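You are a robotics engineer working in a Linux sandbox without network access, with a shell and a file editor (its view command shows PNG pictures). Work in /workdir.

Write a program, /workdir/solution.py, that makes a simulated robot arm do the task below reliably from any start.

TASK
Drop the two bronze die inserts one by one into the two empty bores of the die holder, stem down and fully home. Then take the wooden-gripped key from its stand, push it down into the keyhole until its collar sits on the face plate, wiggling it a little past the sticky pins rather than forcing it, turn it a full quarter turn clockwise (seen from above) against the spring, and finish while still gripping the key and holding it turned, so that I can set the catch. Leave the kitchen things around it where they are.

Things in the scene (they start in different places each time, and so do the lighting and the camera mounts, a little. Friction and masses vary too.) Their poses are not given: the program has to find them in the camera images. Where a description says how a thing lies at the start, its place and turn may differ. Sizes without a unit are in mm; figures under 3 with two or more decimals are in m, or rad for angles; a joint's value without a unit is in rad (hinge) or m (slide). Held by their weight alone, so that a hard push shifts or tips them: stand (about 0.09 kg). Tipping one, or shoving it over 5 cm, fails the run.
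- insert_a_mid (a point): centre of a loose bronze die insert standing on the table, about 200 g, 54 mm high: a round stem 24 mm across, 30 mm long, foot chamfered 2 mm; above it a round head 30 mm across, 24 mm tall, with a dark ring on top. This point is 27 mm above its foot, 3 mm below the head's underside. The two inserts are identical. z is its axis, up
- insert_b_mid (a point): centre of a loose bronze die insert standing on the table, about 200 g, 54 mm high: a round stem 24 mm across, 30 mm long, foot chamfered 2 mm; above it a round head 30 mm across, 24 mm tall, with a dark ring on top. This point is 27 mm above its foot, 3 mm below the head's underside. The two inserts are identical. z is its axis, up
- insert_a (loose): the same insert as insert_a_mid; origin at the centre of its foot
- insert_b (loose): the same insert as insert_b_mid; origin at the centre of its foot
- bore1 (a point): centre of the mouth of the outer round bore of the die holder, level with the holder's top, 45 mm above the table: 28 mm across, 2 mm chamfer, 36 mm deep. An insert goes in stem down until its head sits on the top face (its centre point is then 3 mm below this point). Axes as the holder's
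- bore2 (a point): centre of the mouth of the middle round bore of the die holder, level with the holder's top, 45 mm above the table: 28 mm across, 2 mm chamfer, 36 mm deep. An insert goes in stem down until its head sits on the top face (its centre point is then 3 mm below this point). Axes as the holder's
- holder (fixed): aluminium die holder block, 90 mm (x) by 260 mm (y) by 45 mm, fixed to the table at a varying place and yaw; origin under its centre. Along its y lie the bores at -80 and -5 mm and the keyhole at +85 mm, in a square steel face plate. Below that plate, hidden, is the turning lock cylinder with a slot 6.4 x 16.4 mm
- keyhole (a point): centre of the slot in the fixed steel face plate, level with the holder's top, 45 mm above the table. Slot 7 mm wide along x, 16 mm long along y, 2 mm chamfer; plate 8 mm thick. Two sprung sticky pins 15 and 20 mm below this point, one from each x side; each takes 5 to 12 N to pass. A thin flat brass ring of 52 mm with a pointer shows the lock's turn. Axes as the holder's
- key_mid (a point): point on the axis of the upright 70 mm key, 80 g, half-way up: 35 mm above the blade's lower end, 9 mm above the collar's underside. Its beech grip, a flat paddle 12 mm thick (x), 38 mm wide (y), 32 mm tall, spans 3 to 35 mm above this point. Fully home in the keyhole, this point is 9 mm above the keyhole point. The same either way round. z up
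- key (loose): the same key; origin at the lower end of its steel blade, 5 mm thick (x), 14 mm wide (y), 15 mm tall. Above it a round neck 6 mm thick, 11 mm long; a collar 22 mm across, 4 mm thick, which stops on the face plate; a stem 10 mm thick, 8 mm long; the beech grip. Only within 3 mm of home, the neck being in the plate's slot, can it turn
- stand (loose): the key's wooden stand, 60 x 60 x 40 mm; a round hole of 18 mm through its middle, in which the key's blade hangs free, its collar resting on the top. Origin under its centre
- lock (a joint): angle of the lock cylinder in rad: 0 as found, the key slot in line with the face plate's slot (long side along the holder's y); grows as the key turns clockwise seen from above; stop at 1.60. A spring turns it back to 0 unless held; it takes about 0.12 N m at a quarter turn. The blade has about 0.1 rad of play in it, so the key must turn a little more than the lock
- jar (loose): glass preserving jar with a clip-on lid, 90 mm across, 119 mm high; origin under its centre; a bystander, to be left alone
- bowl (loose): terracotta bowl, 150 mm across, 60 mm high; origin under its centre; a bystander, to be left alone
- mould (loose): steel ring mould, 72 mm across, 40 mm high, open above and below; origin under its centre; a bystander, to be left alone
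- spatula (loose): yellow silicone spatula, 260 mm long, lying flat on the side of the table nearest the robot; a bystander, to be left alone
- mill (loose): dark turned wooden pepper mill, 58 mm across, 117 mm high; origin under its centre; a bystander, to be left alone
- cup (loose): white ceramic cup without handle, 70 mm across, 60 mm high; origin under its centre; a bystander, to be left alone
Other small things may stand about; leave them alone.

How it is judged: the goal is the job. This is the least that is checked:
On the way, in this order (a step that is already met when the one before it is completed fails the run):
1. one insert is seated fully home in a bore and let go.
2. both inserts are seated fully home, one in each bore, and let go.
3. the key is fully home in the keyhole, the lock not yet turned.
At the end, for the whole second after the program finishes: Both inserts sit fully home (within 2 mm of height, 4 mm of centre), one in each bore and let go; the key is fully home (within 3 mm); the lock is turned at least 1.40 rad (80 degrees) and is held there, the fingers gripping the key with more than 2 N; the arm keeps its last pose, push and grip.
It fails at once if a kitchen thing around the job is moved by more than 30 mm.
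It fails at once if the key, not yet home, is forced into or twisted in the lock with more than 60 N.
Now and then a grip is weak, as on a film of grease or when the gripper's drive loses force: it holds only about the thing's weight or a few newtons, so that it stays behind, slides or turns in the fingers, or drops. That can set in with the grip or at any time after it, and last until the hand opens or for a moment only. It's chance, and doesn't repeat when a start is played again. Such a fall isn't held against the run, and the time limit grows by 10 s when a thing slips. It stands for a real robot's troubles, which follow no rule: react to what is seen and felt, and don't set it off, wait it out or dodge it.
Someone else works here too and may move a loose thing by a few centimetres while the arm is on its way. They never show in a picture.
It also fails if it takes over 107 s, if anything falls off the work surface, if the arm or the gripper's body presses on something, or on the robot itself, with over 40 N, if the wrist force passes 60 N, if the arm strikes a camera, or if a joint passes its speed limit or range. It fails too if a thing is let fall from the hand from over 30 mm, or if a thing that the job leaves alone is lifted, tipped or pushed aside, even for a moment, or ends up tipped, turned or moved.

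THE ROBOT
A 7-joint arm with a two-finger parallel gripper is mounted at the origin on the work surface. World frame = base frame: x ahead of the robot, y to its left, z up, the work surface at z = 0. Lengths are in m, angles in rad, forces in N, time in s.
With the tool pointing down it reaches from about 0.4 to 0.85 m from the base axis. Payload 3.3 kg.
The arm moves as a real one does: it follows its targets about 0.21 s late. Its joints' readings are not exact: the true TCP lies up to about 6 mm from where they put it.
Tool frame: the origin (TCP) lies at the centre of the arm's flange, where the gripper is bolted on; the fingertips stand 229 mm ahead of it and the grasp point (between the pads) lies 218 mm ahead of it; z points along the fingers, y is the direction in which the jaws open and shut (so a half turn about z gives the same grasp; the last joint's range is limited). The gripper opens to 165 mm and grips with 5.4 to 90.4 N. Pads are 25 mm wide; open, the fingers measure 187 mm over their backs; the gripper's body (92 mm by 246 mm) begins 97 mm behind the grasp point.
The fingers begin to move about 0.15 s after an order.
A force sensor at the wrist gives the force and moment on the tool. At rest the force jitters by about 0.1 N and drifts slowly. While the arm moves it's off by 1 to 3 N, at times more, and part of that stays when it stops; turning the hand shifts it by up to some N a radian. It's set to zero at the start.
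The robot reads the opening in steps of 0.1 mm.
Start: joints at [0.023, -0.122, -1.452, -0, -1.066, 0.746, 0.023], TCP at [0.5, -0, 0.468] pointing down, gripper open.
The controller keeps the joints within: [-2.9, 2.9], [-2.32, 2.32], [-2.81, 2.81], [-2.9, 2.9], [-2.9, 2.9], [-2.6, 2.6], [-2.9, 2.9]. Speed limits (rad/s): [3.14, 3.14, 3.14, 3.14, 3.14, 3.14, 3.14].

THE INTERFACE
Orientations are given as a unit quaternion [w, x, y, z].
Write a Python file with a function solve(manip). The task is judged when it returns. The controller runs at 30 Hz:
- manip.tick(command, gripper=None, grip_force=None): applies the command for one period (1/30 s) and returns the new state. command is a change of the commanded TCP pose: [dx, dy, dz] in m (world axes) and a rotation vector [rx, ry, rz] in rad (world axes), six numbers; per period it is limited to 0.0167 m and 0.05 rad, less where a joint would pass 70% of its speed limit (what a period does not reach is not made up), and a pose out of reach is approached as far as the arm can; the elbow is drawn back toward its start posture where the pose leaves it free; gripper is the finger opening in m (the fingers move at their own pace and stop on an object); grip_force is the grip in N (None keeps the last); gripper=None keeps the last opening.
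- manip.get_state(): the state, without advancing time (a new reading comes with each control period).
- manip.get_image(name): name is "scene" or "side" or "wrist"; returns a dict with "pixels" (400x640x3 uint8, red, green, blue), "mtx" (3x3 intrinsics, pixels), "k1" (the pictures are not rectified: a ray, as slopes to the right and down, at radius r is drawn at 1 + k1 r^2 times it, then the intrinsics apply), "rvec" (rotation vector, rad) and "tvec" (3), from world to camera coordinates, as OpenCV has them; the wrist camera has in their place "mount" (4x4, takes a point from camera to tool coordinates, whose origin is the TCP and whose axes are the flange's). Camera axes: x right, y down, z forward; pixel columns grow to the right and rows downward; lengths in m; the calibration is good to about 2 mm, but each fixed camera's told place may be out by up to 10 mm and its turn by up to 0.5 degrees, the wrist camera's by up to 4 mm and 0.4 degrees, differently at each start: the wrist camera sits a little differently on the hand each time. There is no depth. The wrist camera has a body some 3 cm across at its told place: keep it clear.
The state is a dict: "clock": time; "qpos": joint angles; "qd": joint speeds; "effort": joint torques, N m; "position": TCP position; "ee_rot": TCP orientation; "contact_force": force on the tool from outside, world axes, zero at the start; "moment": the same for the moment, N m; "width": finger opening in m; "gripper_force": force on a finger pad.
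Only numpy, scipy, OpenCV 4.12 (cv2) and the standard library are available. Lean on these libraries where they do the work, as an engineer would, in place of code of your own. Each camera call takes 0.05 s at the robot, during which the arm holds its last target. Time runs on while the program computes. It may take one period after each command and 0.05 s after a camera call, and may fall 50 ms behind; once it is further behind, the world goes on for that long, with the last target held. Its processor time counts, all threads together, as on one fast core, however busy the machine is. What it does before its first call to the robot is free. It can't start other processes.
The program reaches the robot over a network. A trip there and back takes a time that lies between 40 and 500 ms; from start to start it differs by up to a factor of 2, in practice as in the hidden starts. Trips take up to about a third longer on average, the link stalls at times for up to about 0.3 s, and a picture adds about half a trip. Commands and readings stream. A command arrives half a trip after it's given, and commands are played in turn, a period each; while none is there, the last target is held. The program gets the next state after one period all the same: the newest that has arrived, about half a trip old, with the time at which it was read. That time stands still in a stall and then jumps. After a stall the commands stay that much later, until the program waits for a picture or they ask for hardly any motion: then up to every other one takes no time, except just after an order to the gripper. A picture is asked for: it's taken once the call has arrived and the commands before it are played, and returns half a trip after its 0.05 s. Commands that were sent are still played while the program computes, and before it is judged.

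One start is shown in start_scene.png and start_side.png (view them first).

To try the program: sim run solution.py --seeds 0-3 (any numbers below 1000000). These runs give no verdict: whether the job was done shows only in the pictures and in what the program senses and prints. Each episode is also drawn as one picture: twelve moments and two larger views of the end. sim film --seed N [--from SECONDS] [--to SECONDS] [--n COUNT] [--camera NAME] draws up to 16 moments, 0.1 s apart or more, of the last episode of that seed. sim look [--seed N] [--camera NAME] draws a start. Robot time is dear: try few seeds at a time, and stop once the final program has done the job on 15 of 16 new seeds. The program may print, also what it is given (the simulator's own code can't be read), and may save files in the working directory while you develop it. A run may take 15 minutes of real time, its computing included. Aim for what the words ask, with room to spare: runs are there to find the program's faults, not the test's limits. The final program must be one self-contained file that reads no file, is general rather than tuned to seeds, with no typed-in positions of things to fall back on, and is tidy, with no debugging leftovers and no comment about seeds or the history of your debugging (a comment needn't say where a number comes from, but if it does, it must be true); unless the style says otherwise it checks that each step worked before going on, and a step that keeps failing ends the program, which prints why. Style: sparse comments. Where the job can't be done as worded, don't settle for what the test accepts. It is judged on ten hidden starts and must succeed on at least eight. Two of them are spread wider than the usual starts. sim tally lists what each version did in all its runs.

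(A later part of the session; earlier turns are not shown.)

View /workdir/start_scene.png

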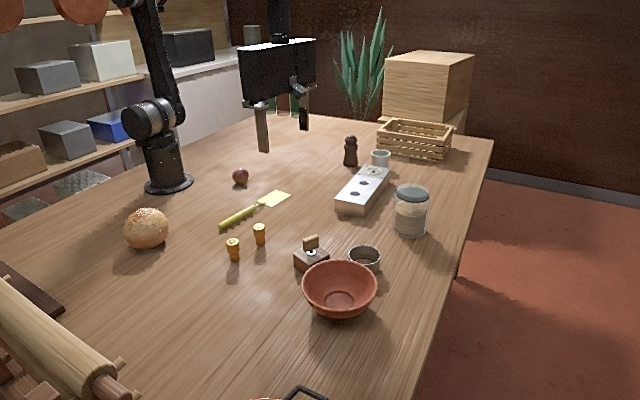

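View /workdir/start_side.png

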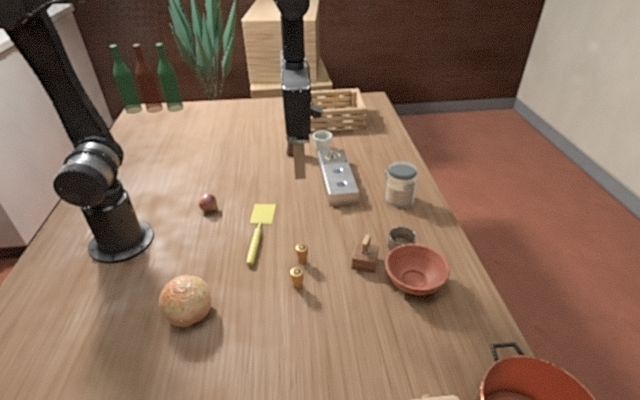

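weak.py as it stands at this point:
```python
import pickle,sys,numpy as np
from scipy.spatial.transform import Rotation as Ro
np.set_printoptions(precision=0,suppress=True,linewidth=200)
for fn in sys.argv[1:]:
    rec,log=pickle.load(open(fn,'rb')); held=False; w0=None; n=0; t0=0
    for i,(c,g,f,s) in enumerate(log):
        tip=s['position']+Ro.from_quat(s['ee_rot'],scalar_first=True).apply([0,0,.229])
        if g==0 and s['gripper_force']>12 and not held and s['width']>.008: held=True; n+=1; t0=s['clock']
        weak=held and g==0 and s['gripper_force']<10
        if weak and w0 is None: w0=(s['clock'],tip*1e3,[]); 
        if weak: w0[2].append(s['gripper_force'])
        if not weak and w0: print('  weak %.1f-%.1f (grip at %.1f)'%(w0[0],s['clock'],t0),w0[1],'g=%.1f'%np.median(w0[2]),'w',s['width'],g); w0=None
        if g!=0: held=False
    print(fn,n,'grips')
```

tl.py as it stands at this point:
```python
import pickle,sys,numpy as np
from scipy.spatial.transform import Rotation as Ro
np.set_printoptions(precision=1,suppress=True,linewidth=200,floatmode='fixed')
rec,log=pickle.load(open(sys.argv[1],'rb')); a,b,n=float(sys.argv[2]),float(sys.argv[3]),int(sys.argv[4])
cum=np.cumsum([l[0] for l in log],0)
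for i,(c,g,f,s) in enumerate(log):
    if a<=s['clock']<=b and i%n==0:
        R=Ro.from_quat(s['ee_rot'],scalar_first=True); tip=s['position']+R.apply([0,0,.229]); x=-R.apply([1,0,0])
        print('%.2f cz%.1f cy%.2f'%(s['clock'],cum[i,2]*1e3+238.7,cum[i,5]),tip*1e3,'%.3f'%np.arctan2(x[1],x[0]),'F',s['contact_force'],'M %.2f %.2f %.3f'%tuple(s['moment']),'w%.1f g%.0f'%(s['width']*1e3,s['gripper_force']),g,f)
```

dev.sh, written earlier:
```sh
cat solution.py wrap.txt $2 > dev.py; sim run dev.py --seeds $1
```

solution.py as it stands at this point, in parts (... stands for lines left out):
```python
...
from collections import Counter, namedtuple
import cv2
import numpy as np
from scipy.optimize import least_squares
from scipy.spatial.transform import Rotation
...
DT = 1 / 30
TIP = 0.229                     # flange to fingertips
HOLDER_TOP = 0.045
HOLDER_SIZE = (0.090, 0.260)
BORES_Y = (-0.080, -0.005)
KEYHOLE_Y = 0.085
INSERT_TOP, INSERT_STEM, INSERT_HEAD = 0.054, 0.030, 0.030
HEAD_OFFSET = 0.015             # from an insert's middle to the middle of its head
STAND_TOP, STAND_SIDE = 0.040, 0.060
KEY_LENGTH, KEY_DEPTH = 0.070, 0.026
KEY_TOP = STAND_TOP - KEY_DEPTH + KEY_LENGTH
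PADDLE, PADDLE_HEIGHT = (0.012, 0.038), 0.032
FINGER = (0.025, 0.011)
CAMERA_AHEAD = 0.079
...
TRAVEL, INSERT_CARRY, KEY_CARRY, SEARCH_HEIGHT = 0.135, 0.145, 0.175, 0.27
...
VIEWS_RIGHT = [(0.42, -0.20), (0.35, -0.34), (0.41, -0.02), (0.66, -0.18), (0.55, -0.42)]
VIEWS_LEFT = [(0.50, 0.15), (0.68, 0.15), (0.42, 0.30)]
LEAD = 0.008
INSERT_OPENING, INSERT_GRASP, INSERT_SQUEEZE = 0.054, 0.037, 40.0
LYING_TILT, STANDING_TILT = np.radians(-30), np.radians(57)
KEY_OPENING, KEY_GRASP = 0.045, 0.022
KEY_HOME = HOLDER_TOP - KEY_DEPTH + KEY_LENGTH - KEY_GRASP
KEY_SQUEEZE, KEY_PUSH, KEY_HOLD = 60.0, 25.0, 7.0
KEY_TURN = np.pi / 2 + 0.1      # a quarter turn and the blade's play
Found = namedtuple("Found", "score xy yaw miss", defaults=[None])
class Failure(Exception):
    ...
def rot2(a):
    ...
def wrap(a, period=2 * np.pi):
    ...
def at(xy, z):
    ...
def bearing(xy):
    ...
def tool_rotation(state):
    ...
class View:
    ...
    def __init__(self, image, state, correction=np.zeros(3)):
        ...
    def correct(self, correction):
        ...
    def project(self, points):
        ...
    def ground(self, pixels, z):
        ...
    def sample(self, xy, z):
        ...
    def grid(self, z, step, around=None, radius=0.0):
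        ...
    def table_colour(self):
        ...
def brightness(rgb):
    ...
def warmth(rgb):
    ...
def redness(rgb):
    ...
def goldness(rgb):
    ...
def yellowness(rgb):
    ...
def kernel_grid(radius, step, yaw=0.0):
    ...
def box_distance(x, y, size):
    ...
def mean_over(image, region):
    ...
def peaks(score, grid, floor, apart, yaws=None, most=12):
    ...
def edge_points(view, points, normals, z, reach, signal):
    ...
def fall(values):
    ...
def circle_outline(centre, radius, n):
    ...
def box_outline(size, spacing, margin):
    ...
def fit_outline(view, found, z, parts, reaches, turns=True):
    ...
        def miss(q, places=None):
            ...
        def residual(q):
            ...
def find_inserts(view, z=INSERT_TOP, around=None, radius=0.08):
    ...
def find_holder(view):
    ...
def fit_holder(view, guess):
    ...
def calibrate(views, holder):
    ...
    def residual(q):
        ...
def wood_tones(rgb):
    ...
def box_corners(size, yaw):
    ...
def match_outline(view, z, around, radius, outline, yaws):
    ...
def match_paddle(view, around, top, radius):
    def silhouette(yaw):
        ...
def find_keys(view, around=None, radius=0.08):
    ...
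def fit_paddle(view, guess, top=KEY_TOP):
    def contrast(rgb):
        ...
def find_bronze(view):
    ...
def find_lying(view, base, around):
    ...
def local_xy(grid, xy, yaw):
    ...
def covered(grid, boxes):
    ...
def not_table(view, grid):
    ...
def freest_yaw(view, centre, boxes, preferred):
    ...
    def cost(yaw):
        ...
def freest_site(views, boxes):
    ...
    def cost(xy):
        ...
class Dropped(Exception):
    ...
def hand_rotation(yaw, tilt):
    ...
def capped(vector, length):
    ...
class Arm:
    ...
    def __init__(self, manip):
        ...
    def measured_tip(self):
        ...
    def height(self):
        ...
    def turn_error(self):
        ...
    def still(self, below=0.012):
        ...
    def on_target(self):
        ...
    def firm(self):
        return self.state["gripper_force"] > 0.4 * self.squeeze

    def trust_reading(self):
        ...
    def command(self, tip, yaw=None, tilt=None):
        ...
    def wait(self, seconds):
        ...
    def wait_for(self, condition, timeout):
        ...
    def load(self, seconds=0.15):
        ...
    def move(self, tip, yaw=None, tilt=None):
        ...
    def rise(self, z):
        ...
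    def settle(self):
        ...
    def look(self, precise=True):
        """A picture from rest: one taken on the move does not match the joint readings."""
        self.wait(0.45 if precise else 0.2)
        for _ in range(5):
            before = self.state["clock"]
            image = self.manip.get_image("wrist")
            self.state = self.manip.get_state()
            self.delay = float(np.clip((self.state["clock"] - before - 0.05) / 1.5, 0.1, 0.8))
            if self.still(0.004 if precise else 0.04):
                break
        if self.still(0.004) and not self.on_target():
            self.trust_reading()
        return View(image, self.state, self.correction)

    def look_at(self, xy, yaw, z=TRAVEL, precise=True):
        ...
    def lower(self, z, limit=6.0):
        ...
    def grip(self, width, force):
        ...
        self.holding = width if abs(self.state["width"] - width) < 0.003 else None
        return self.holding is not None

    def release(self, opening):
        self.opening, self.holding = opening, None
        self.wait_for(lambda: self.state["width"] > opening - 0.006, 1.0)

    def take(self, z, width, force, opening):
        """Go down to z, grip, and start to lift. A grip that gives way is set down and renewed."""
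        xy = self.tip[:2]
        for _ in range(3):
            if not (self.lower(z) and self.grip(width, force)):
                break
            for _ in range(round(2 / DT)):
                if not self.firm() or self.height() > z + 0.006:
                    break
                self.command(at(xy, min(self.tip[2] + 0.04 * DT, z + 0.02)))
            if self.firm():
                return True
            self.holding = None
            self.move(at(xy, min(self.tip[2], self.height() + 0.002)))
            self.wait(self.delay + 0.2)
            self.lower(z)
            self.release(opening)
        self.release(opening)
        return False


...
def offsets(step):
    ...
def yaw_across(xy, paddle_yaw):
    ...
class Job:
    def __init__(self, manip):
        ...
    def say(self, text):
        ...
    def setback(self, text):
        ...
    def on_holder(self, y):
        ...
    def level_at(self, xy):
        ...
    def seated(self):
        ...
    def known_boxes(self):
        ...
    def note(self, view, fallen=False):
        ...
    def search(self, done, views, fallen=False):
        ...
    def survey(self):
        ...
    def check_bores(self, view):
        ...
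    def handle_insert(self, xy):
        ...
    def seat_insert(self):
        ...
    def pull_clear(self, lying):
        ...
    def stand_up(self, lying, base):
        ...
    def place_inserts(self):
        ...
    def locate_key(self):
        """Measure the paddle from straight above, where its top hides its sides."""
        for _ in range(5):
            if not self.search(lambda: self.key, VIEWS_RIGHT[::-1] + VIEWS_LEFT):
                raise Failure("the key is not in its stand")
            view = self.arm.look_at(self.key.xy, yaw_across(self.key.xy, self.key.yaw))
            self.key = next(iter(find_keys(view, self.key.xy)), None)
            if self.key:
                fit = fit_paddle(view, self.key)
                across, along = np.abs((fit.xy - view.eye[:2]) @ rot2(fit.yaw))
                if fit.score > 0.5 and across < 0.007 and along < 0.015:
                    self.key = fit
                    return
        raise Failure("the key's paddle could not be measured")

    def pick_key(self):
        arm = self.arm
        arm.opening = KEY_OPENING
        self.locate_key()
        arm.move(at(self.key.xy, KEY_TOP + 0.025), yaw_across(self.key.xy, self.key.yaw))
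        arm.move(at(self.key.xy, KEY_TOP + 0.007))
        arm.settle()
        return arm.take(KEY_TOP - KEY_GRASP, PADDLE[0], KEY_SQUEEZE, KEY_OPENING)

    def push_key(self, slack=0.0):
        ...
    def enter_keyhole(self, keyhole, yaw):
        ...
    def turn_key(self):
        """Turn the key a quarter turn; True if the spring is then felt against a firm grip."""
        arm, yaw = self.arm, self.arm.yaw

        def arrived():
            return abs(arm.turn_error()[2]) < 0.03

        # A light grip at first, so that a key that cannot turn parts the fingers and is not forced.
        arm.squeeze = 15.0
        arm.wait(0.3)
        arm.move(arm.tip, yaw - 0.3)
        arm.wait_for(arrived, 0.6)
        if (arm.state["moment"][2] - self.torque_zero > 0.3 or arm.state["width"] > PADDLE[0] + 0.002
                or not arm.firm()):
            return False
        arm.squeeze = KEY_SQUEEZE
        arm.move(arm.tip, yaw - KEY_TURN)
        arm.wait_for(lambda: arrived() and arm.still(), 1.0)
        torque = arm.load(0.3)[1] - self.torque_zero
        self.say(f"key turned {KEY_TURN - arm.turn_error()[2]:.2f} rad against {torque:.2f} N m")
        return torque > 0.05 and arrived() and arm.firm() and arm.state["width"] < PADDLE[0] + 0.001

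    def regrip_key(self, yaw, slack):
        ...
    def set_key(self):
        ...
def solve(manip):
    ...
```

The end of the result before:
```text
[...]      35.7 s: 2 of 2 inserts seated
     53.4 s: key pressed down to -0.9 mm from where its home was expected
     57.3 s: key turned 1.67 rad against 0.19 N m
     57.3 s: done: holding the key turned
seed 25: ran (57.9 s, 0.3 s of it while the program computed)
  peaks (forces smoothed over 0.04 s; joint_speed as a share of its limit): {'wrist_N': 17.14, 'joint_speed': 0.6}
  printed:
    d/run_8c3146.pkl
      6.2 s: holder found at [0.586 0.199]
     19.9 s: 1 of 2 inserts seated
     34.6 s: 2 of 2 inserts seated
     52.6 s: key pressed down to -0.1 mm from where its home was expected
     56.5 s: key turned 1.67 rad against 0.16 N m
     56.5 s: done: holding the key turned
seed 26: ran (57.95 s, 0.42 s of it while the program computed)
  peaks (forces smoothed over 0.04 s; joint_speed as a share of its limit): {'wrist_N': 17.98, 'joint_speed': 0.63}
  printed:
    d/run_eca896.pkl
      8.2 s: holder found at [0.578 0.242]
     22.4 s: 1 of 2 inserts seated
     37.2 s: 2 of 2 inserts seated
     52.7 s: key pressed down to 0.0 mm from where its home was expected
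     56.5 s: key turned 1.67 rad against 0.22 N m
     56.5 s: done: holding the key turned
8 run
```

```bash
cd /workdir; python3 weak.py d/run_{053e6d,d56d2c,bdc884,af35f6,4247f8,72a02f,8c3146,eca896}.pkl; python3 tl.py d/run_bdc884.pkl 47 55 8; echo; python3 tl.py d/run_af35f6.pkl 48.5 60 7
```

```text
  weak 54.4-61.9 (grip at 45.5) [487. 313.  65.] g=9.3 w 0.011988 0.045
d/run_053e6d.pkl 4 grips
d/run_d56d2c.pkl 3 grips
d/run_bdc884.pkl 4 grips
  weak 49.7-51.2 (grip at 39.7) [475. 250.  65.] g=5.8 w 0.011988 0.045
d/run_af35f6.pkl 6 grips
d/run_4247f8.pkl 3 grips
d/run_72a02f.pkl 3 grips
  weak 41.6-42.1 (grip at 41.4) [ 615. -281.   62.] g=6.2 w 0.011988 0.045
d/run_8c3146.pkl 4 grips
d/run_eca896.pkl 3 grips
47.12 cz175.0 cy1.41 [598.5  -3.0 175.7] 1.465 F [0.7 0.2 0.6] M -0.02 -0.01 0.003 w11.9 g24 0.0 60.0
47.39 cz175.0 cy1.37 [607.5 116.0 175.8] 1.422 F [-0.4 -0.3 -0.8] M -0.00 -0.01 0.025 w11.9 g24 0.0 60.0
47.66 cz175.0 cy1.35 [615.0 223.6 176.0] 1.389 F [ 0.0  1.7 -0.5] M 0.06 -0.02 0.022 w11.9 g24 0.0 60.0
47.92 cz175.0 cy1.34 [619.6 298.6 175.9] 1.360 F [-1.0  0.7  0.3] M 0.10 -0.01 0.015 w11.9 g24 0.0 60.0
48.19 cz174.7 cy1.34 [623.4 339.1 175.5] 1.344 F [-0.4  0.9 -1.1] M 0.08 -0.02 0.014 w11.9 g24 0.0 60.0
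48.46 cz121.0 cy1.34 [625.6 347.8 174.2] 1.337 F [-1.2  0.1 -0.4] M -0.00 0.00 0.015 w11.9 g24 0.0 60.0
48.73 cz99.0 cy1.34 [627.8 349.9 136.6] 1.336 F [ 1.0 -0.0 -1.8] M 0.02 -0.06 0.015 w11.9 g24 0.0 60.0
48.98 cz99.0 cy1.34 [625.8 349.2 103.8] 1.337 F [-0.2 -0.1 -1.7] M -0.01 -0.00 0.013 w11.9 g24 0.0 60.0
49.25 cz99.0 cy1.34 [626.3 349.8 100.1] 1.337 F [-0.4 -0.0 -0.6] M -0.01 -0.01 0.022 w11.9 g24 0.0 60.0
49.52 cz97.9 cy1.34 [626.1 349.7  99.3] 1.337 F [-0.6  0.0 -0.8] M -0.00 -0.01 0.012 w11.9 g24 0.0 60.0
49.78 cz93.6 cy1.34 [626.1 349.7  98.3] 1.337 F [-0.4  0.1 -0.3] M 0.00 -0.01 0.019 w11.9 g24 0.0 60.0
50.06 cz90.1 cy1.34 [625.7 349.5  94.5] 1.337 F [-0.2 -0.0 -0.4] M -0.00 -0.01 0.019 w11.9 g24 0.0 60.0
50.33 cz86.4 cy1.34 [625.9 349.5  90.9] 1.337 F [-0.5  0.7 -0.9] M -0.01 -0.01 0.015 w11.9 g24 0.0 60.0
50.58 cz82.8 cy1.34 [625.9 349.5  87.4] 1.337 F [-0.5  0.2 -0.8] M -0.01 -0.01 0.020 w11.9 g24 0.0 60.0
50.85 cz79.2 cy1.34 [626.1 349.6  83.8] 1.337 F [ 0.0  0.2 -0.1] M -0.03 -0.11 0.021 w11.9 g24 0.0 60.0
51.12 cz76.6 cy1.34 [626.1 349.2  80.0] 1.337 F [-0.5  0.2 -0.8] M 0.00 -0.02 0.006 w11.9 g24 0.0 60.0
51.38 cz74.3 cy1.34 [626.1 349.4  77.7] 1.337 F [-0.3 -0.0  1.7] M -0.02 -0.00 0.012 w11.9 g24 0.0 60.0
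51.65 cz72.1 cy1.30 [626.1 349.6  75.3] 1.337 F [-0.3 -0.1  2.2] M -0.03 -0.02 0.011 w11.9 g24 0.0 60.0
51.92 cz69.6 cy1.33 [626.2 349.6  72.8] 1.319 F [-0.4  0.4  2.1] M 0.00 -0.00 0.029 w11.9 g24 0.0 60.0
52.18 cz67.1 cy1.38 [626.2 349.5  70.4] 1.319 F [0.1 0.2 2.3] M 0.01 -0.11 0.011 w11.9 g24 0.0 60.0
52.45 cz64.4 cy1.32 [626.1 348.6  67.7] 1.363 F [-0.3 -0.0  3.2] M -0.00 0.01 0.016 w11.8 g60 0.0 60.0
52.72 cz62.0 cy1.34 [626.2 348.7  65.0] 1.338 F [-0.1 -0.8  1.4] M -0.19 -0.12 0.025 w11.8 g60 0.0 60.0
52.98 cz59.1 cy1.34 [626.3 349.4  62.4] 1.333 F [ 0.2 -0.3  1.8] M -0.22 -0.19 0.018 w11.8 g60 0.0 60.0
53.24 cz56.7 cy1.34 [626.4 349.8  60.1] 1.336 F [ 0.6 -0.4  1.6] M -0.15 -0.31 0.016 w11.8 g60 0.0 60.0
53.52 cz59.7 cy1.34 [626.4 349.8  59.1] 1.337 F [-0.0 -0.5  8.1] M -0.26 -0.12 0.006 w11.8 g60 0.0 60.0
53.77 cz59.7 cy1.34 [626.4 349.8  59.1] 1.337 F [-0.0 -0.6  7.8] M -0.25 -0.12 0.018 w11.8 g60 0.0 60.0
54.06 cz59.7 cy1.34 [626.4 349.8  59.1] 1.337 F [ 0.2 -0.5  7.5] M -0.25 -0.13 0.021 w11.8 g60 0.045 60.0
54.32 cz59.9 cy1.34 [625.3 349.9  58.4] 1.337 F [-0.8  0.2  0.1] M -0.01 -0.00 0.012 w43.4 g0 0.045 60.0
54.58 cz72.0 cy1.34 [624.5 349.5  58.4] 1.338 F [-0.6  0.0 -0.9] M -0.02 -0.01 0.016 w45.0 g0 0.045 60.0
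54.85 cz72.0 cy1.34 [625.2 350.0  67.4] 1.338 F [-0.4 -0.1  0.8] M 0.01 -0.03 0.004 w45.0 g0 0.045 60.0

48.72 cz62.5 cy1.68 [475.0 249.5  66.2] 1.682 F [ 0.5 -0.5  7.0] M -0.13 0.11 0.043 w11.8 g60 0.0 60.0
48.95 cz62.2 cy1.68 [475.0 249.5  66.1] 1.680 F [-1.7 -1.6 16.5] M -0.39 0.61 0.069 w11.8 g60 0.0 60.0
49.18 cz62.5 cy1.68 [475.0 249.5  66.1] 1.680 F [-2.2 -2.0 19.4] M -0.50 0.83 0.071 w11.8 g60 0.0 60.0
49.41 cz64.8 cy1.68 [475.0 249.5  66.1] 1.680 F [-2.4 -2.2 19.7] M -0.52 0.85 0.070 w11.8 g60 0.0 15.0
49.65 cz64.8 cy1.68 [475.1 249.6  65.9] 1.680 F [-1.7 -1.3 14.7] M -0.34 0.57 0.032 w12.0 g15 0.0 15.0
49.88 cz64.8 cy1.50 [475.1 249.8  64.4] 1.678 F [0.8 0.0 1.1] M -0.02 -0.03 0.021 w12.0 g6 0.0 15.0
50.12 cz64.8 cy1.38 [474.8 249.7  64.4] 1.574 F [ 0.7 -0.3  0.4] M -0.01 -0.00 0.042 w12.0 g6 0.0 15.0
50.35 cz64.8 cy1.38 [474.8 249.7  64.4] 1.426 F [ 0.5 -0.5  0.3] M -0.06 -0.04 0.057 w12.0 g6 0.0 15.0
50.58 cz64.8 cy1.48 [474.8 249.7  64.4] 1.385 F [ 0.9 -0.4  0.7] M -0.07 -0.05 0.057 w12.0 g6 0.0 15.0
50.81 cz64.8 cy1.68 [474.9 249.6  64.4] 1.426 F [1.1 0.1 0.4] M -0.04 -0.03 0.016 w12.0 g6 0.0 15.0
51.05 cz64.8 cy1.68 [475.0 249.6  64.4] 1.610 F [ 1.1 -0.5  0.5] M -0.07 -0.07 0.015 w12.0 g6 0.0 15.0
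51.28 cz64.8 cy1.68 [475.0 249.7  64.4] 1.664 F [ 1.1 -0.7  0.1] M -0.08 -0.07 0.013 w12.0 g6 0.045 15.0
51.52 cz64.8 cy1.68 [474.9 249.7  64.4] 1.675 F [ 0.7 -0.2  0.1] M -0.01 -0.01 0.010 w26.5 g0 0.045 15.0
51.74 cz67.0 cy1.68 [474.6 249.7  64.4] 1.677 F [ 0.8 -0.2  0.5] M -0.01 -0.02 0.009 w44.8 g0 0.045 15.0
51.98 cz67.0 cy1.68 [473.9 249.3  64.4] 1.677 F [0.8 0.1 0.1] M -0.01 -0.01 0.020 w45.0 g0 0.045 15.0
52.21 cz67.0 cy1.68 [473.9 249.3  65.4] 1.678 F [ 0.8 -0.4  0.3] M -0.01 -0.02 0.011 w45.0 g0 0.045 15.0
52.44 cz67.0 cy1.68 [474.5 249.6  66.6] 1.678 F [ 0.8 -0.0  0.3] M -0.02 -0.03 0.016 w45.0 g0 0.0 60.0
52.67 cz67.0 cy1.68 [474.6 249.6  66.9] 1.678 F [0.8 0.1 0.3] M -0.02 -0.03 0.021 w39.2 g0 0.0 60.0
52.92 cz67.0 cy1.68 [474.6 249.6  67.0] 1.678 F [ 1.0 -0.2 -0.3] M -0.01 -0.07 0.012 w11.8 g60 0.0 60.0
53.15 cz65.4 cy1.68 [474.6 249.6  67.0] 1.678 F [ 0.9 -0.0 -0.4] M -0.01 -0.05 0.019 w11.8 g60 0.0 60.0
53.38 cz63.2 cy1.68 [474.6 249.6  67.0] 1.678 F [ 1.2 -0.0 -0.4] M -0.01 -0.06 0.015 w11.8 g60 0.0 60.0
53.62 cz62.8 cy1.68 [474.7 249.7  66.7] 1.678 F [ 0.7 -0.1  2.2] M -0.02 -0.00 0.007 w12.0 g16 0.0 60.0
53.85 cz60.8 cy1.68 [474.7 249.7  64.4] 1.678 F [ 0.8 -0.4  1.6] M -0.03 -0.04 0.013 w12.0 g14 0.0 60.0
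54.08 cz58.5 cy1.68 [474.7 249.7  61.9] 1.678 F [ 0.6 -0.0  1.1] M -0.01 -0.02 0.017 w12.0 g14 0.0 60.0
54.32 cz56.5 cy1.68 [474.7 249.7  59.4] 1.678 F [ 0.9 -0.4  1.7] M -0.02 -0.03 0.013 w12.0 g14 0.0 60.0
54.55 cz59.8 cy1.68 [474.7 249.7  57.3] 1.678 F [ 0.8 -0.3  0.9] M -0.02 -0.03 0.012 w12.0 g14 0.0 60.0
54.78 cz59.8 cy1.68 [474.7 249.7  57.3] 1.678 F [ 0.9 -0.1  0.7] M -0.02 -0.03 0.010 w12.0 g14 0.0 60.0
55.00 cz59.8 cy1.68 [474.6 249.6  57.5] 1.678 F [ 2.0  0.0 -1.3] M 0.02 -0.35 0.029 w12.0 g14 0.045 60.0
55.25 cz59.8 cy1.68 [473.2 248.9  58.8] 1.678 F [ 0.7 -0.1  0.3] M -0.01 -0.02 0.020 w37.5 g0 0.045 60.0
55.48 cz70.8 cy1.68 [474.3 249.5  59.6] 1.678 F [ 0.5 -0.0  0.3] M -0.02 -0.01 0.018 w44.9 g0 0.045 60.0
55.72 cz72.0 cy1.68 [474.5 249.7  66.3] 1.678 F [ 1.1 -0.3  0.5] M -0.01 -0.01 0.013 w45.0 g0 0.045 60.0
55.94 cz72.0 cy1.68 [474.7 249.8  71.2] 1.678 F [ 1.0 -0.1  0.4] M -0.01 -0.03 0.028 w45.0 g0 0.045 60.0
56.18 cz72.0 cy1.68 [474.5 249.7  71.8] 1.678 F [ 0.9 -0.1  0.2] M -0.01 -0.03 0.023 w45.0 g0 0.0 60.0
56.42 cz72.0 cy1.68 [474.6 249.7  71.9] 1.678 F [ 1.5  0.1 -0.6] M 0.06 -0.15 0.020 w11.8 g60 0.0 60.0
56.65 cz72.0 cy1.68 [474.7 249.7  71.9] 1.678 F [ 1.6  0.2 -0.9] M 0.07 -0.17 0.020 w11.9 g30 0.0 60.0
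56.88 cz68.4 cy1.68 [474.7 249.6  71.9] 1.677 F [ 1.5  0.1 -1.1] M 0.07 -0.16 0.018 w11.9 g30 0.0 60.0
57.12 cz67.9 cy1.68 [474.8 249.7  71.9] 1.677 F [ 0.9 -0.1  0.7] M -0.01 -0.02 0.018 w11.9 g30 0.0 60.0
57.35 cz66.8 cy1.64 [474.8 249.7  70.5] 1.677 F [ 0.8 -0.4  3.1] M -0.04 0.05 0.018 w11.9 g30 0.0 60.0
57.58 cz64.5 cy1.71 [474.8 249.7  68.1] 1.656 F [ 0.9 -0.1  3.0] M -0.02 -0.03 0.025 w11.9 g30 0.0 60.0
57.82 cz62.0 cy1.70 [474.8 249.7  65.5] 1.685 F [ 0.7 -0.1  3.3] M -0.02 -0.04 0.008 w11.9 g30 0.0 60.0
58.04 cz59.5 cy1.65 [474.8 249.7  63.0] 1.705 F [0.9 0.2 3.1] M -0.03 -0.03 0.018 w11.9 g30 0.0 60.0
58.28 cz57.3 cy1.68 [474.8 249.7  60.5] 1.666 F [ 1.2 -0.3  3.1] M -0.02 -0.03 0.013 w11.9 g30 0.0 60.0
58.52 cz55.0 cy1.68 [474.8 249.7  58.1] 1.665 F [ 0.7 -0.1  3.3] M -0.03 -0.04 0.002 w11.9 g30 0.0 60.0
58.75 cz52.7 cy1.68 [474.8 249.7  55.8] 1.675 F [ 0.7 -0.1  3.4] M -0.03 -0.04 -0.001 w11.9 g30 0.0 60.0
58.98 cz54.7 cy1.68 [474.8 249.7  53.5] 1.677 F [ 0.9 -0.3  3.1] M -0.01 -0.03 -0.001 w11.9 g30 0.0 60.0
59.21 cz54.9 cy1.68 [474.9 249.7  52.6] 1.677 F [0.8 0.1 2.3] M 0.00 -0.05 0.012 w11.9 g30 0.0 60.0
59.45 cz54.9 cy1.68 [474.6 249.5  52.6] 1.677 F [2.4 1.2 0.7] M 0.21 -0.44 0.022 w11.9 g30 0.045 60.0
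59.67 cz54.9 cy1.68 [474.3 249.1  53.1] 1.677 F [2.2 0.4 0.9] M 0.04 -0.12 0.016 w12.9 g0 0.045 60.0
59.91 cz58.6 cy1.68 [472.4 248.1  54.0] 1.678 F [1.0 0.1 0.0] M -0.01 -0.02 0.014 w44.4 g0 0.045 60.0
```

```bash
cd /workdir; cat > weak.py <<'E'
import pickle,sys,numpy as np
from scipy.spatial.transform import Rotation as Ro
np.set_printoptions(precision=0,suppress=True,linewidth=200)
N=0
for fn in sys.argv[1:]:
    rec,log=pickle.load(open(fn,'rb')); held=False; w0=None; t0=0
    for i,(c,g,f,s) in enumerate(log):
        tip=s['position']+Ro.from_quat(s['ee_rot'],scalar_first=True).apply([0,0,.229])
        if g==0 and f and s['gripper_force']>.9*f and not held and s['width']>.008 and log[i-9][1]==0: held=True; N+=1; t0=s['clock']
        weak=held and g==0 and s['gripper_force']<.9*min(l[2] or 99 for l in log[i-22:i+1])
        if weak and w0 is None: w0=(s['clock'],tip*1e3,[],f,s['width']); 
        if weak: w0[2].append(s['gripper_force'])
        if not weak and w0: print(fn,'weak %.1f +%.1f (%.1f after grip)'%(w0[0],s['clock']-w0[0],w0[0]-t0),w0[1],'g=%.1f of %.0f'%(np.median(w0[2]),w0[3]),'w %.3f->%.3f'%(w0[4],s['width']),g); w0=None
        if g!=0: held=False
print(N,'grips')
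E
python3 weak.py $(ls -tr d/run_*.pkl)
```

```text
d/run_1799218940925.pkl weak 46.7 +0.6 (0.2 after grip) [ 607. -354.   62.] g=2.0 of 60 w 0.012->0.004 0.045
d/run_1799218940925.pkl weak 54.7 +0.6 (0.2 after grip) [ 605. -352.   62.] g=6.1 of 60 w 0.012->0.003 0.045
d/run_8d4ff7.pkl weak 13.8 +6.0 (0.4 after grip) [ 443. -108.   37.] g=32.4 of 40 w 0.029->0.029 0.054
d/run_81f404.pkl weak 46.8 +0.4 (0.2 after grip) [ 612. -205.   62.] g=16.3 of 60 w 0.012->0.012 0.045
d/run_2283dd.pkl weak 14.3 +0.9 (0.2 after grip) [ 530. -215.   37.] g=8.5 of 40 w 0.029->0.029 0.0
d/run_2283dd.pkl weak 60.1 +4.4 (10.8 after grip) [550. 272.  66.] g=9.7 of 60 w 0.012->0.012 0.045
d/run_3158ac.pkl weak 36.7 +0.1 (1.0 after grip) [ 575. -205.   87.] g=8.2 of 60 w 0.012->0.012 0.0
d/run_a58a88.pkl weak 44.0 +0.5 (0.2 after grip) [504. 173.  37.] g=6.2 of 40 w 0.029->0.029 0.054
d/run_29f784.pkl weak 14.7 +0.4 (0.0 after grip) [548. 162. 146.] g=0.0 of 40 w 0.029->0.005 0.054
d/run_9df223.pkl weak 28.6 +0.4 (0.1 after grip) [496. -59. 146.] g=0.0 of 40 w 0.029->0.006 0.054
d/run_d2df66.pkl weak 28.6 +0.4 (0.1 after grip) [497. -49. 147.] g=0.0 of 40 w 0.032->0.006 0.054
d/run_3a075c.pkl weak 32.8 +0.4 (0.1 after grip) [ 527. -231.  146.] g=0.0 of 40 w 0.030->0.007 0.054
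d/run_44d421.pkl weak 14.6 +0.6 (0.2 after grip) [ 570. -343.   37.] g=13.5 of 40 w 0.029->0.029 0.054
d/run_5511c8.pkl weak 32.0 +0.4 (0.1 after grip) [ 390. -231.  147.] g=0.0 of 40 w 0.030->0.007 0.054
d/run_5511c8.pkl weak 92.2 +7.8 (9.0 after grip) [546. 213.  66.] g=2.5 of 15 w 0.012->0.012 0.045
d/run_5511c8.pkl weak 106.2 +7.6 (4.6 after grip) [546. 213.  70.] g=10.1 of 15 w 0.012->0.012 0.045
d/run_bdc884.pkl weak 45.2 +7.2 (0.7 after grip) [ 578. -228.   70.] g=24.3 of 60 w 0.012->0.012 0.0
d/run_053e6d.pkl weak 54.4 +7.5 (8.9 after grip) [487. 313.  66.] g=9.3 of 15 w 0.012->0.012 0.045
d/run_af35f6.pkl weak 49.7 +1.5 (10.0 after grip) [475. 250.  65.] g=5.8 of 15 w 0.012->0.012 0.045
d/run_af35f6.pkl weak 53.6 +1.3 (0.8 after grip) [475. 250.  67.] g=13.7 of 60 w 0.012->0.012 0.045
d/run_af35f6.pkl weak 56.6 +2.8 (0.2 after grip) [475. 250.  72.] g=29.9 of 60 w 0.012->0.012 0.045
d/run_8c3146.pkl weak 41.6 +0.6 (0.2 after grip) [ 615. -281.   62.] g=6.2 of 60 w 0.012->0.012 0.045
121 grips
```

```bash
cd /workdir; python3 - <<'E'
s=open('solution.py').read()
def rep(a,b):
    global s
    assert s.count(a)==1,(a,s.count(a)); s=s.replace(a,b)
rep("> 0.4 * self.squeeze","> 0.85 * self.squeeze")
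rep("def take(self, z, width, force, opening):","def take(self, z, width, force, opening, lift=0.006):")
rep("grip, and start to lift.","grip, and lift slowly.")
rep("self.height() > z + 0.006:","self.height() > z + lift:")
rep("0.04 * DT, z + 0.02)","0.04 * DT, z + lift + 0.014)")
rep("KEY_SQUEEZE, KEY_OPENING)\n","KEY_SQUEEZE, KEY_OPENING, lift=0.016)\n")
rep("arm.squeeze = 15.0","arm.squeeze = 12.0")
rep('''        for _ in range(5):
            try:
                if gap is''','''        for _ in range(7):
            try:
                if gap is''')
open('solution.py','w').write(s)
import pickle,glob,numpy as np
Q=[];P=[]
for f in glob.glob('d/run_*.pkl'):
    for c,g,_,st in pickle.load(open(f,'rb'))[1][::20]:
        if abs(st['qpos'][3])<.003: Q.append(st['qpos']);P.append(st['position'])
Q=np.array(Q);P=np.array(P); r=P[:,0]*np.cos(Q[:,0])+P[:,1]*np.sin(Q[:,0])
th=np.c_[0*r,Q[:,1],Q[:,1]-Q[:,2],Q[:,1]-Q[:,2]-Q[:,4]]
A=np.exp(1j*th); k=np.abs(th[:,3]+Q[:,5]-np.pi)<.01
L=np.linalg.lstsq(A[k],(P[:,2]+1j*r)[k],rcond=None)[0]; print(L.round(3),np.abs(A[k]@L-(P[:,2]+1j*r)[k]).max())
for z in (.27,.364,.404,.5): print(z,np.sqrt(np.abs(L[1:]).sum()**2-(z-L[0].real)**2)+L[0].imag)
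print(Q.min(0),Q.max(0),r.min(),r.max())
E
cat > ex4.txt <<'E'

_ek=Job.enter_keyhole
Job.enter_keyhole=lambda self,k,y:_ek(self,k+np.array([.003,-.0035]),y)
_pk=Job.push_key
def _p(self,slack=0.,st=[]):
    g=_pk(self,slack)
    if not st and g is not None and g<.003:
        st.append(1); a=self.arm; a.move(at(a.tip[:2],KEY_HOME+.007)); a.wait(.7); print('TEST lifted to',a.height()-KEY_HOME)
    return g
Job.push_key=_p
E
sh dev.sh 27-28 ex4.txt
```

```text
[0.092-0.j    0.368+0.j    0.465-0.001j 0.138+0.j   ] 0.0013437777809436869
0.27 0.9540402892198493
0.364 0.9316588310023016
0.404 0.9190600939801826
0.5 0.8807170417289057
[-0.93239658 -0.78632569 -2.50351078 -0.0029449  -1.32792953 -0.17854822
 -2.47341369] [ 0.72280159  0.48583538 -1.00633251  0.00298074  0.11962488  0.88862168
  1.49019625] 0.2553379455305133 0.7390299086817596
seed 27: ran (75.88 s, 0.26 s of it while the program computed)
  peaks (forces smoothed over 0.04 s; joint_speed as a share of its limit): {'wrist_N': 18.44, 'joint_speed': 0.56}; upsets: ['insert_a was moved 32 mm at 10.4 s']
  printed:
    d/run_432c5a.pkl
      8.0 s: holder found at [0.603 0.231]
     21.8 s: 1 of 2 inserts seated
     35.4 s: 2 of 2 inserts seated
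     50.6 s: the key missed the keyhole
     56.1 s: the key missed the keyhole
     61.8 s: the key missed the keyhole
     68.8 s: the key missed the keyhole
     74.2 s: the key missed the keyhole
     74.4 s: stopped: the key does not enter the keyhole
seed 28: ran (75.95 s, 0.29 s of it while the program computed)
  peaks (forces smoothed over 0.04 s; joint_speed as a share of its limit): {'wrist_N': 19.14, 'joint_speed': 0.53}
  printed:
    d/run_1fa05e.pkl
      6.1 s: holder found at [0.582 0.287]
     20.3 s: 1 of 2 inserts seated
     35.0 s: 2 of 2 inserts seated
     52.6 s: the key missed the keyhole
     57.5 s: the key missed the keyhole
     62.5 s: the key missed the keyhole
     69.3 s: the key missed the keyhole
     74.2 s: the key missed the keyhole
     74.5 s: stopped: the key does not enter the keyhole
seed 27 drawn, picture: /workdir/pics/film_36_27.png
seed 28 drawn, picture: /workdir/pics/film_36_28.png
2 run
```

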